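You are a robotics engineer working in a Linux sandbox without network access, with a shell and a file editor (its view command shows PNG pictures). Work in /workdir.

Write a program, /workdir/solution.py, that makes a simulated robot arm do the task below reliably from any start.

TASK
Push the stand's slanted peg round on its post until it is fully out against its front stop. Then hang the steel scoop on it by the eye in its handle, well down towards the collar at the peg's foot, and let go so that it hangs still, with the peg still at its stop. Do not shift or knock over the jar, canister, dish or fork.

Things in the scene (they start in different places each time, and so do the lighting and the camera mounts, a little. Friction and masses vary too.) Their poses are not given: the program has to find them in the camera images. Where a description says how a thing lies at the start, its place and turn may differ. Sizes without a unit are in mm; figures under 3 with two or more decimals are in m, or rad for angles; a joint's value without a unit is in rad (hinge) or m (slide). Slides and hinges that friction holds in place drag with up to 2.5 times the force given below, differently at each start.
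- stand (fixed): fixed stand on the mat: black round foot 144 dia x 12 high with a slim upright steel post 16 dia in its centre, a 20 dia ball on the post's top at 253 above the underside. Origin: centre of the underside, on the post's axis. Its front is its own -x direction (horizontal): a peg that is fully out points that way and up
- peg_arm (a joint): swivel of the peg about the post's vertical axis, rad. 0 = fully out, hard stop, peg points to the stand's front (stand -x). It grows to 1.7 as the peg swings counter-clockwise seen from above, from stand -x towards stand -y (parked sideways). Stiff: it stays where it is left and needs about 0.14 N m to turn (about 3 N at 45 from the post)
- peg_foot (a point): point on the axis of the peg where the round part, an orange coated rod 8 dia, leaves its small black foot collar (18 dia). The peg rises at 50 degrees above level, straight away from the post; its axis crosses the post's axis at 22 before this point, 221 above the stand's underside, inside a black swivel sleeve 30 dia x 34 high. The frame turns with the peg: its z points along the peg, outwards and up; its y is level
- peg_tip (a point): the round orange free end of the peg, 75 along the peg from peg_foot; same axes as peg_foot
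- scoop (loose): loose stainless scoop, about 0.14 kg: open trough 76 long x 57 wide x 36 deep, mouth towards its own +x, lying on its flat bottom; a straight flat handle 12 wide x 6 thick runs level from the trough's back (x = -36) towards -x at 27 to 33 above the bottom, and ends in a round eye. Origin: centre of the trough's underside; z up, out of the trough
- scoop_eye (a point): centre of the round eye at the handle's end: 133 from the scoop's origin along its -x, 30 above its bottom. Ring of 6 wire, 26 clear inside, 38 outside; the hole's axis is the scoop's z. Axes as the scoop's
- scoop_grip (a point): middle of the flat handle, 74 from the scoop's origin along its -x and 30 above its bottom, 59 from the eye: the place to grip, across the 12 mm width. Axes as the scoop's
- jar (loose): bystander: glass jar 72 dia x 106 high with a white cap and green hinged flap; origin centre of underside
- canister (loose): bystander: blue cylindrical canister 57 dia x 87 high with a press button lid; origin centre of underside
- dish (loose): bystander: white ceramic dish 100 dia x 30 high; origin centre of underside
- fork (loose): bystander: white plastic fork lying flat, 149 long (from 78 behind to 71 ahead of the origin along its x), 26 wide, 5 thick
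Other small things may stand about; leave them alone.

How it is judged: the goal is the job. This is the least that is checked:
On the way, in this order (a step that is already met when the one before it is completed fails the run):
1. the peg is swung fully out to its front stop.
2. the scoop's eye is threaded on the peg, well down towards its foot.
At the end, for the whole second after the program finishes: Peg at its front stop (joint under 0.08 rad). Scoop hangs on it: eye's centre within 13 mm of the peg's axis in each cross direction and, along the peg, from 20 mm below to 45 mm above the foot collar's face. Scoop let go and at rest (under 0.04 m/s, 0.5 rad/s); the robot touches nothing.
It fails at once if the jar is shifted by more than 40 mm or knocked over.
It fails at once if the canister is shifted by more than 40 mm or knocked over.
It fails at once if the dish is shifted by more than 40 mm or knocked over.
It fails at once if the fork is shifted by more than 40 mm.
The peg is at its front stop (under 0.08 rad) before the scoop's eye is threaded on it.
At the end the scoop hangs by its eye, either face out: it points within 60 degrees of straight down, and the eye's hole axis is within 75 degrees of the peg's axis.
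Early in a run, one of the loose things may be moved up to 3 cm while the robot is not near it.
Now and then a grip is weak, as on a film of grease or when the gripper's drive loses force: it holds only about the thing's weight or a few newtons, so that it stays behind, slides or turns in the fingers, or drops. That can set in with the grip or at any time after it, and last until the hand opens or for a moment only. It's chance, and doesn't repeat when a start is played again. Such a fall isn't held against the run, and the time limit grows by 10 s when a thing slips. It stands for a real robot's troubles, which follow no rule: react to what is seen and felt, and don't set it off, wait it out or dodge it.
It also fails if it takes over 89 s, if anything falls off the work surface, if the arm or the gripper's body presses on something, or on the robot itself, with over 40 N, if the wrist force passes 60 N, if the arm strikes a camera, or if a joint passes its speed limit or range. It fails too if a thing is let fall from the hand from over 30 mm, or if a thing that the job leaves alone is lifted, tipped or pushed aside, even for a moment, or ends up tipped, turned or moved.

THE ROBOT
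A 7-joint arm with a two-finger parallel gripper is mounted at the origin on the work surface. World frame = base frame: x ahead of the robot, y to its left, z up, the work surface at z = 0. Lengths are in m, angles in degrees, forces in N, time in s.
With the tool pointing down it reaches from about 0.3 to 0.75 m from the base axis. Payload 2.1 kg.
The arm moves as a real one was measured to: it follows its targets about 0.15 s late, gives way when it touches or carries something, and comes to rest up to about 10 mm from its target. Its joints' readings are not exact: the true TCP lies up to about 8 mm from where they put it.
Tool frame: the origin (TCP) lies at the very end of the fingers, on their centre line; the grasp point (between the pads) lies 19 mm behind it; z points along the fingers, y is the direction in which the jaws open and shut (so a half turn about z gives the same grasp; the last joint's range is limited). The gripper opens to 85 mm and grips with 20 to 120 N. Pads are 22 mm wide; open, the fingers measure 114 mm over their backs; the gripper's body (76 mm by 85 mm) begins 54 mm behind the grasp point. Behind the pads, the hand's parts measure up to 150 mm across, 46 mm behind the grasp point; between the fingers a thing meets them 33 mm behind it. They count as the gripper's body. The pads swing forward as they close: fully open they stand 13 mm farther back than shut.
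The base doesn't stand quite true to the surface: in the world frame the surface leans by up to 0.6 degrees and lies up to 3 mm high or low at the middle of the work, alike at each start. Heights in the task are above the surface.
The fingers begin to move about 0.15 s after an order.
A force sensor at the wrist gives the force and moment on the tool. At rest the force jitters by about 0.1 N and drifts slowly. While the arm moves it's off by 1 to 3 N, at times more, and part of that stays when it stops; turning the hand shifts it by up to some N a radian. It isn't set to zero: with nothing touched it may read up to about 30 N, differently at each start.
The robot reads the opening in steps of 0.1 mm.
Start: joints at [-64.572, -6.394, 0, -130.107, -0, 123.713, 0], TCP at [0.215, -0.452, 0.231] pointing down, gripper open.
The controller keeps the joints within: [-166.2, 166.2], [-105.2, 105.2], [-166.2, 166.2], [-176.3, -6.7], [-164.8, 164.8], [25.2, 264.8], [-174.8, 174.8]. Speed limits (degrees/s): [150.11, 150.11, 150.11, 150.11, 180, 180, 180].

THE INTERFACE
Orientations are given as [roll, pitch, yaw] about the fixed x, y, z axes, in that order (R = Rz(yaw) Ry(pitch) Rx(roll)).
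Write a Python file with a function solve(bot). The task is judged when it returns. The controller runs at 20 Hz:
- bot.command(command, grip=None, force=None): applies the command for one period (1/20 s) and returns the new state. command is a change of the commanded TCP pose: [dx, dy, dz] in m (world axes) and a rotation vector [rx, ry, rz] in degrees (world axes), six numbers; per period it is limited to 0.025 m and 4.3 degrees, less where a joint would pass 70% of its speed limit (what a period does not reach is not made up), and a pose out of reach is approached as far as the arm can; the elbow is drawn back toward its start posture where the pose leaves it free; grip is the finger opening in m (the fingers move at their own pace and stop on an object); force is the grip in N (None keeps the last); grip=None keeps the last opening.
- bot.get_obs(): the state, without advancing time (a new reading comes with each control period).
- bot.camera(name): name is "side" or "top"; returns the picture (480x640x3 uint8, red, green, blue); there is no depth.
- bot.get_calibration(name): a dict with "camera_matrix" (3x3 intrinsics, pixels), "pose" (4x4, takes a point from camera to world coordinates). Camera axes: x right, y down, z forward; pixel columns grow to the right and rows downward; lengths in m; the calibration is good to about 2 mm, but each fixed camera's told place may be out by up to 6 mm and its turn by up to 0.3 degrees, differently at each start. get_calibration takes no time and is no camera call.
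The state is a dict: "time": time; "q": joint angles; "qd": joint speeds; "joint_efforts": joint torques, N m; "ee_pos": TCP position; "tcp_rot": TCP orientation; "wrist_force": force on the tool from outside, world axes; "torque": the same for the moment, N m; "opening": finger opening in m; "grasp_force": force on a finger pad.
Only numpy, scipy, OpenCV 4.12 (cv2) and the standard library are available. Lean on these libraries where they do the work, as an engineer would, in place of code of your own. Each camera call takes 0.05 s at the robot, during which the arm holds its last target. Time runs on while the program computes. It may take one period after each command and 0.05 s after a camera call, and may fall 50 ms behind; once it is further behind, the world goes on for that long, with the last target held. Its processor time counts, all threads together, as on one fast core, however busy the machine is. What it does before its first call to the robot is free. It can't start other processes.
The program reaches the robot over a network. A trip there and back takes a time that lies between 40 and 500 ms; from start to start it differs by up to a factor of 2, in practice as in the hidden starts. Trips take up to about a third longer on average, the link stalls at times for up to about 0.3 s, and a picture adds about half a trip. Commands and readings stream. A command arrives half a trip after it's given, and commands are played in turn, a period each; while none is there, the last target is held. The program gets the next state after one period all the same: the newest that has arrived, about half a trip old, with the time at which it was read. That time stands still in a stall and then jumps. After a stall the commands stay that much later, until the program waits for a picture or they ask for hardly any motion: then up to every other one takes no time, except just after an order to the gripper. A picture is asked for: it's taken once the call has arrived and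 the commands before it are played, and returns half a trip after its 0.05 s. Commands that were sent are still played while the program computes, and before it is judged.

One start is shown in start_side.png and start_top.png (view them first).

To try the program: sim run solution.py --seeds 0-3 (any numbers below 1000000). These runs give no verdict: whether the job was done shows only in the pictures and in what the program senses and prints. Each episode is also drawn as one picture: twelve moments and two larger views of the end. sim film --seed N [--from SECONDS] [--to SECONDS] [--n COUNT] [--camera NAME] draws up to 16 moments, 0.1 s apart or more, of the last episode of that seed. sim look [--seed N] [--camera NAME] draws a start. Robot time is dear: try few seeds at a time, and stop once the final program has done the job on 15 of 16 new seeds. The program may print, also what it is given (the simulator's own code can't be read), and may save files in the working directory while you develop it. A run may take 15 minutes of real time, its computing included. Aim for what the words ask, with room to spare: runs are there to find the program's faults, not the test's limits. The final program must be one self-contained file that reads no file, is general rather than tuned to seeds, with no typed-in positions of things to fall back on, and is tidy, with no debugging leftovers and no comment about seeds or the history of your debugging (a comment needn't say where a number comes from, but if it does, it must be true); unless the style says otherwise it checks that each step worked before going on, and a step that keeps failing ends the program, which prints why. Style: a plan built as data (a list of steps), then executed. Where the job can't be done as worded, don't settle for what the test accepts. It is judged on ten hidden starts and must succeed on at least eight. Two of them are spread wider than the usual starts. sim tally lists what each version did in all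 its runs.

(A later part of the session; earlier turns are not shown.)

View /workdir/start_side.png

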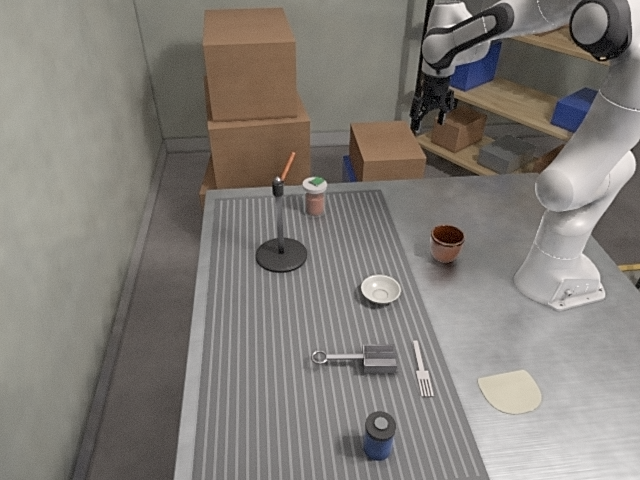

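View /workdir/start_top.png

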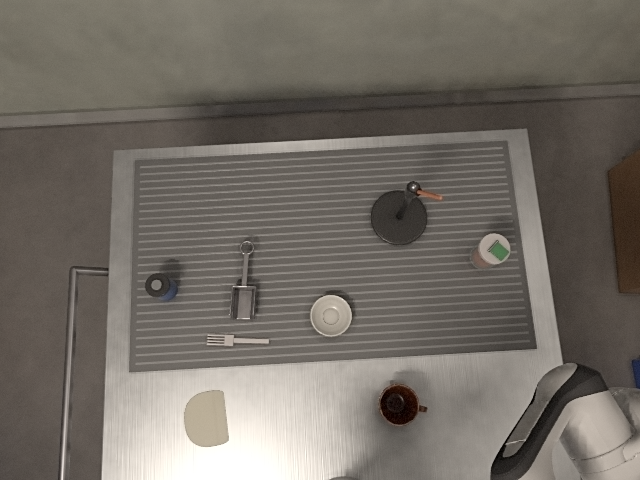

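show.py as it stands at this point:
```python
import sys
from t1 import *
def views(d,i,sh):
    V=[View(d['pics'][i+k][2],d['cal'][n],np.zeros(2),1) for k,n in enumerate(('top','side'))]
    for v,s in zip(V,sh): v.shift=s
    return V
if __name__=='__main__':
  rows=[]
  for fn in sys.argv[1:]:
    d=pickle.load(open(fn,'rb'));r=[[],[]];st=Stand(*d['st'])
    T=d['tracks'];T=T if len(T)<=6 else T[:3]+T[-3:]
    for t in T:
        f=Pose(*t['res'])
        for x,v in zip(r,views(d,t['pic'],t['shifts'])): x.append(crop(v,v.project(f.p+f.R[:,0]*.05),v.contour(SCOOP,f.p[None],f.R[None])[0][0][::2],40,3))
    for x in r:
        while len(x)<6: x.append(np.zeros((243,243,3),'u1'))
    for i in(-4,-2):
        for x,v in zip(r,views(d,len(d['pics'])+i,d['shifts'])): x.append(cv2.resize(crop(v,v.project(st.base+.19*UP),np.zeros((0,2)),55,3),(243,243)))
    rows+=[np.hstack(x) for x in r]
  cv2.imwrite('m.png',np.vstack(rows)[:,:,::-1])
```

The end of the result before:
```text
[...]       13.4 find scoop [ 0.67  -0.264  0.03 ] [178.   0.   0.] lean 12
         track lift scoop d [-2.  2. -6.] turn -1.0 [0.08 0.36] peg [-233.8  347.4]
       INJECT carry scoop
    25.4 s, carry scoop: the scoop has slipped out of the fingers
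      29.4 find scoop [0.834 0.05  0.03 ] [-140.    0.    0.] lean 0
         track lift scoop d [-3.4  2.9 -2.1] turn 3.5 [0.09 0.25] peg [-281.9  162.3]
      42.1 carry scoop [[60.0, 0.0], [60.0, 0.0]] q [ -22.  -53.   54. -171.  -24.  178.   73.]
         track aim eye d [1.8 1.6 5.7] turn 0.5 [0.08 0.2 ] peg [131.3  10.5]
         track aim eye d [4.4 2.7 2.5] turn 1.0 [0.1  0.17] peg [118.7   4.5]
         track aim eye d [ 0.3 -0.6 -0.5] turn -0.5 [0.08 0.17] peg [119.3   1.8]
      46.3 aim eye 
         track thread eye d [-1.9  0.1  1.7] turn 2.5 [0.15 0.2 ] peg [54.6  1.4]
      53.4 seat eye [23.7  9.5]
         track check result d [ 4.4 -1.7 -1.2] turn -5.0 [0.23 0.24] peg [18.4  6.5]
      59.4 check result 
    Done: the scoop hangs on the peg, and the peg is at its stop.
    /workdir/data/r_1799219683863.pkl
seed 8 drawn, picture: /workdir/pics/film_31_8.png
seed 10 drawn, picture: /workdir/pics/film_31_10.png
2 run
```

```bash
cd /workdir; cat > fall.py <<'E'
import sys
from show import *
rows=[]
for fn,c in (('r_1799219480810',(.6,.15)),('r_1799219481860',(.48,.15)),('r_1799219537900',(.64,.12)),('r_1799219729646',(.48,-.1)),('r_1799219683863',(.75,0))):
    d=pickle.load(open('data/%s.pkl'%fn,'rb'));idx=[i for i,p in enumerate(d['pics']) if p[0].startswith('survey') and p[1]=='top']
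    V=views(d,idx[min(1,len(idx)-1)] if fn!='r_1799219729646' else idx[0],d['shifts'])
    rows.append(np.vstack([crop(v,v.project(np.array([*c,.02])),np.zeros((0,2)),65,3) for v in V]))
cv2.imwrite('m.png',np.hstack(rows)[:,:,::-1])
E
python fall.py
```

View /workdir/m.png

View /workdir/pics/film_27_4.png

```text
Traceback (most recent call last):
  File "/workdir/fall.py", line 5, in <module>
    d=pickle.load(open('data/%s.pkl'%fn,'rb'));idx=[i for i,p in enumerate(d['pics']) if p[0].startswith('survey') and p[1]=='top']
                  ~~~~^^^^^^^^^^^^^^^^^^^^^^^
FileNotFoundError: [Errno 2] No such file or directory: 'data/r_1799219480810.pkl'
```

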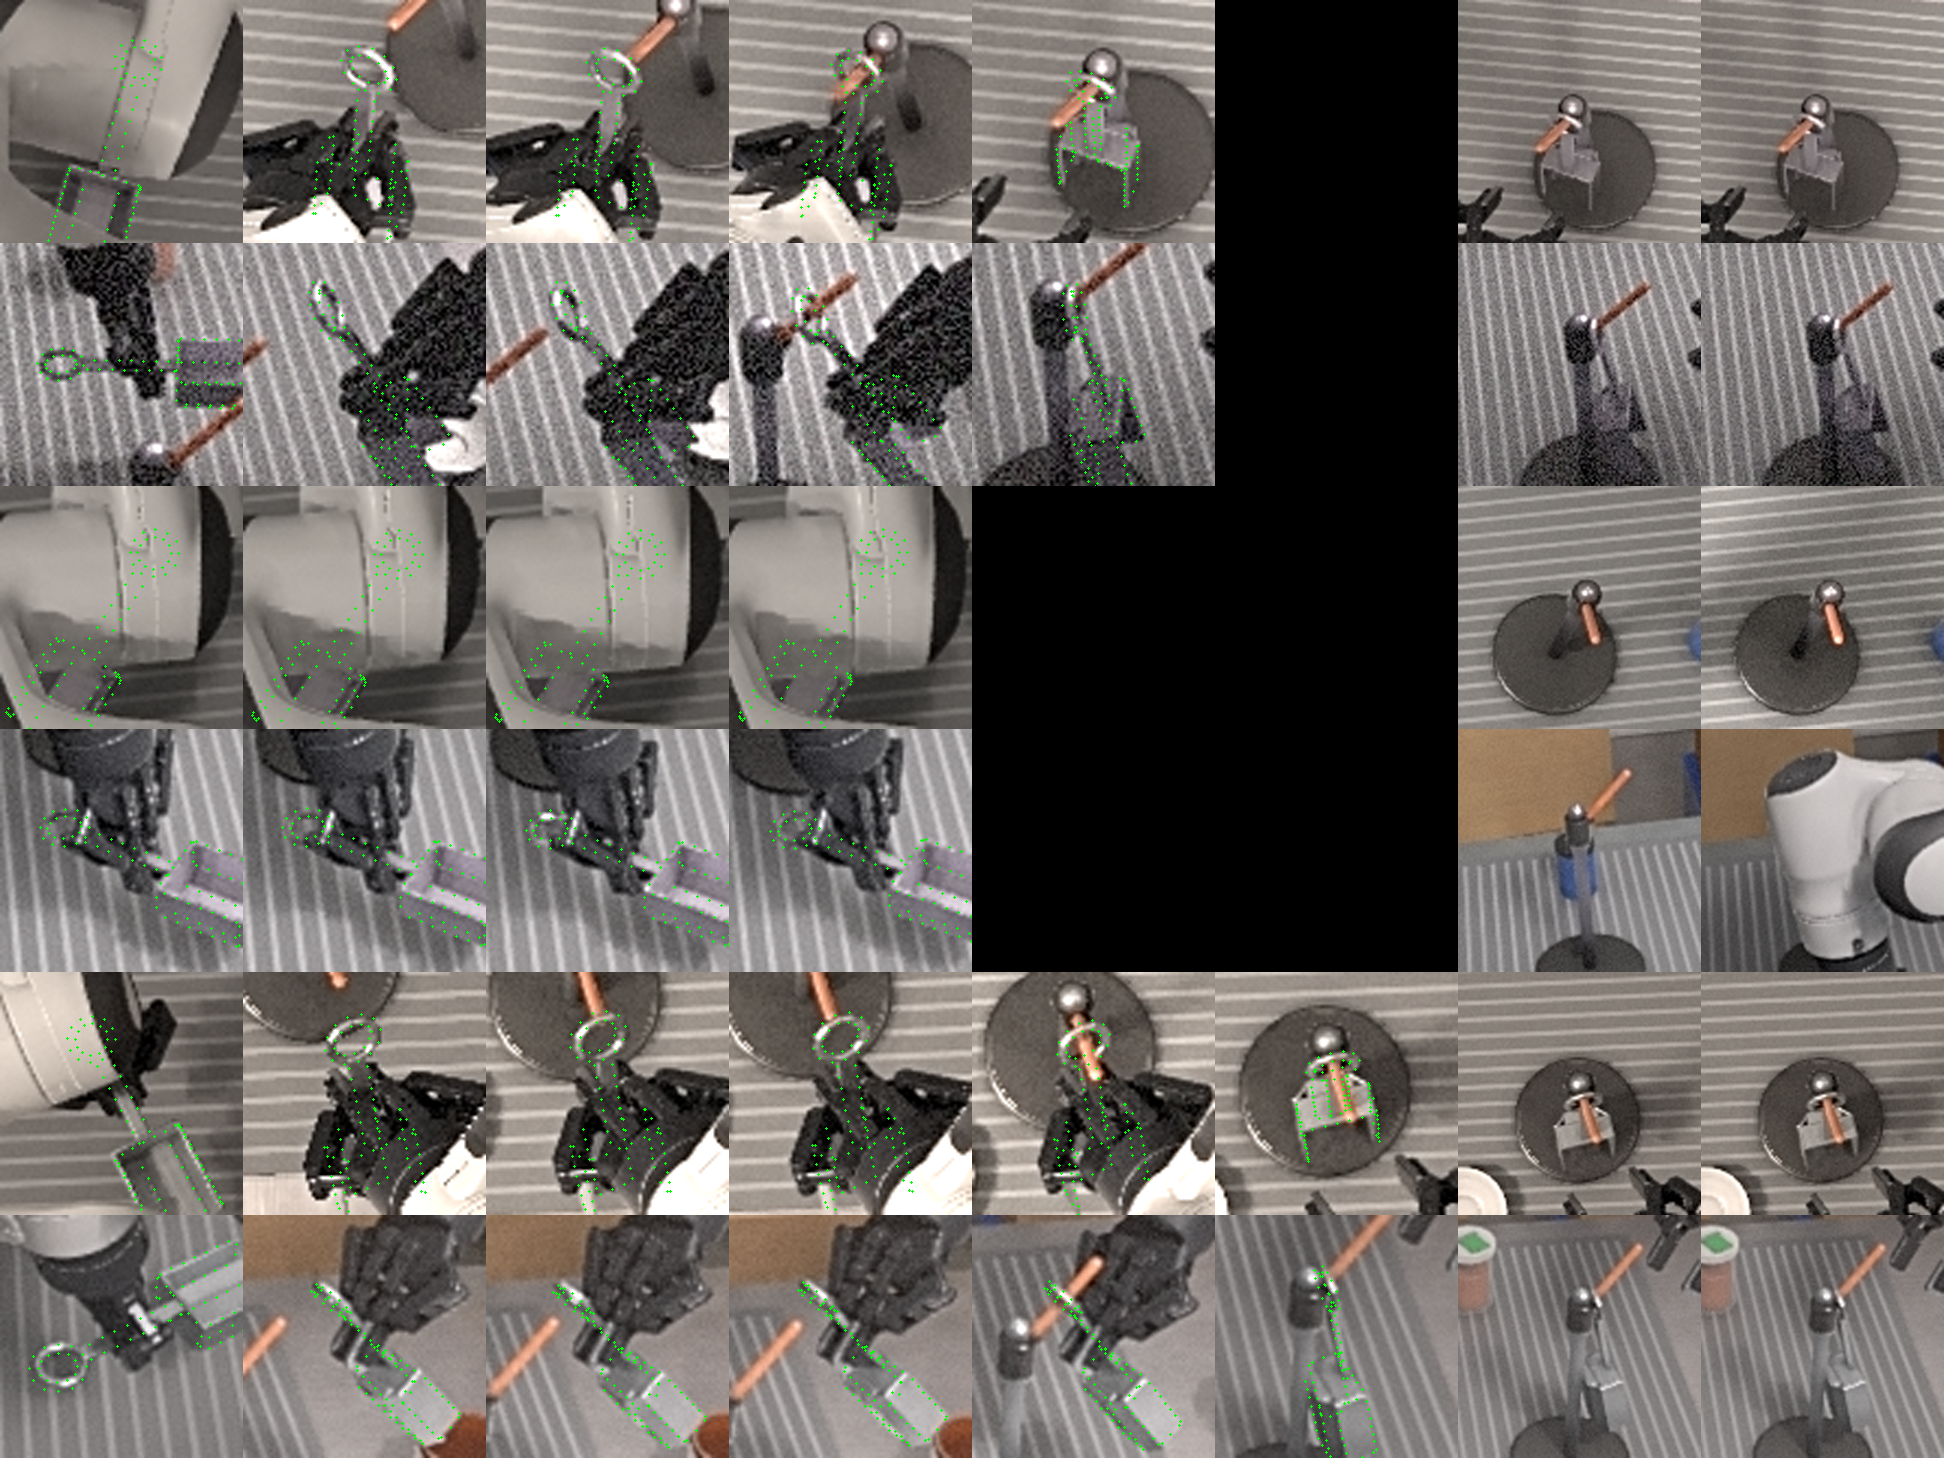

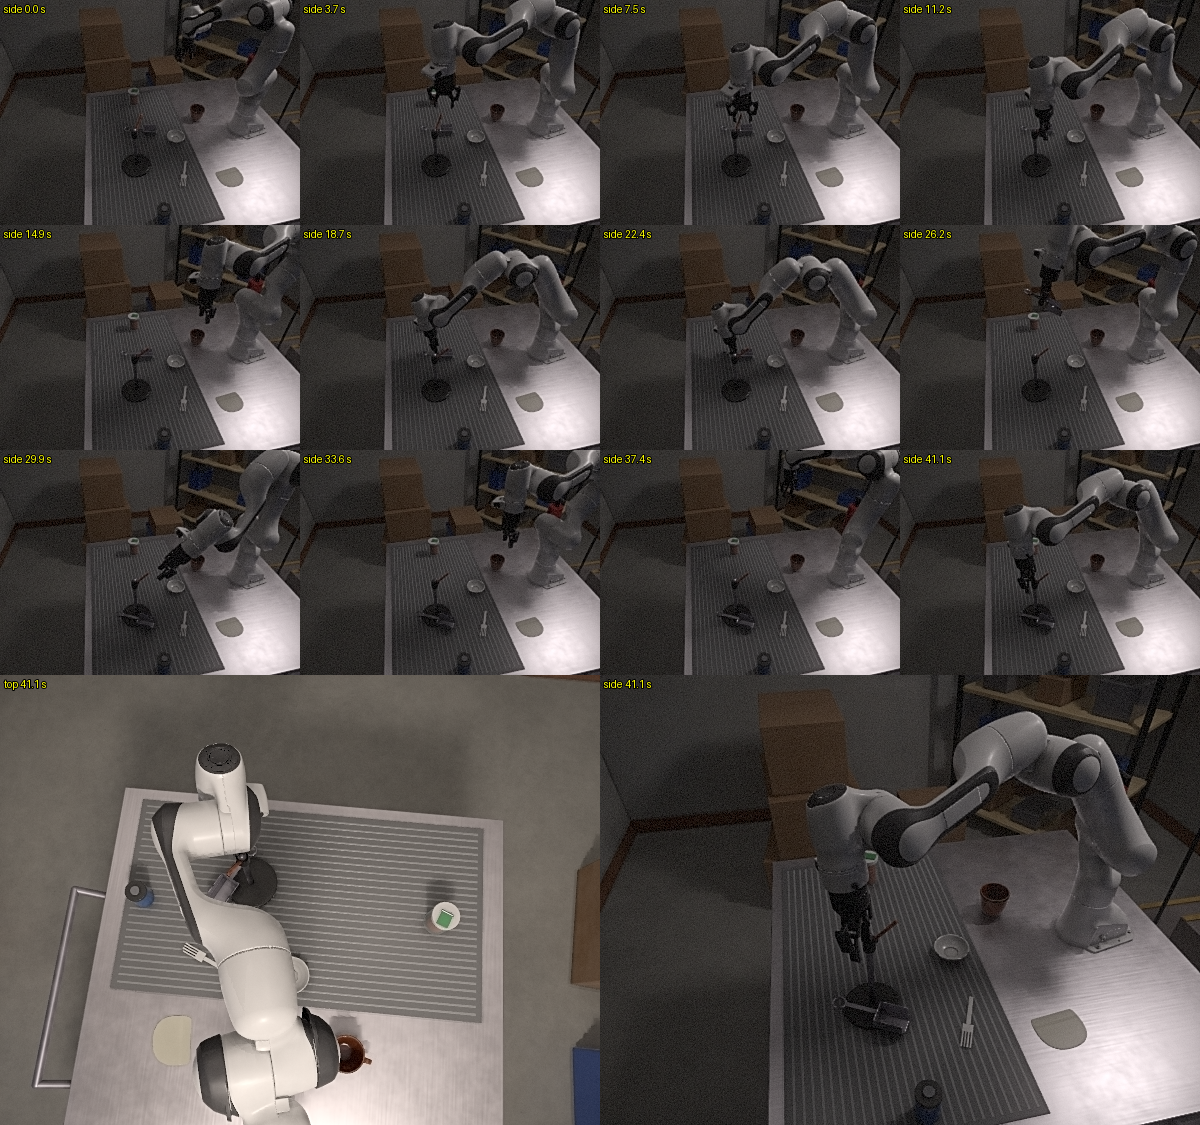

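```bash
cd /workdir; sed -i "s/('r_1799219480810',(.6,.15)),//" fall.py; python fall.py; python plot.py data/r_1799219729646.pkl 24 75 p.png
```

View /workdir/m.png

View /workdir/p.png

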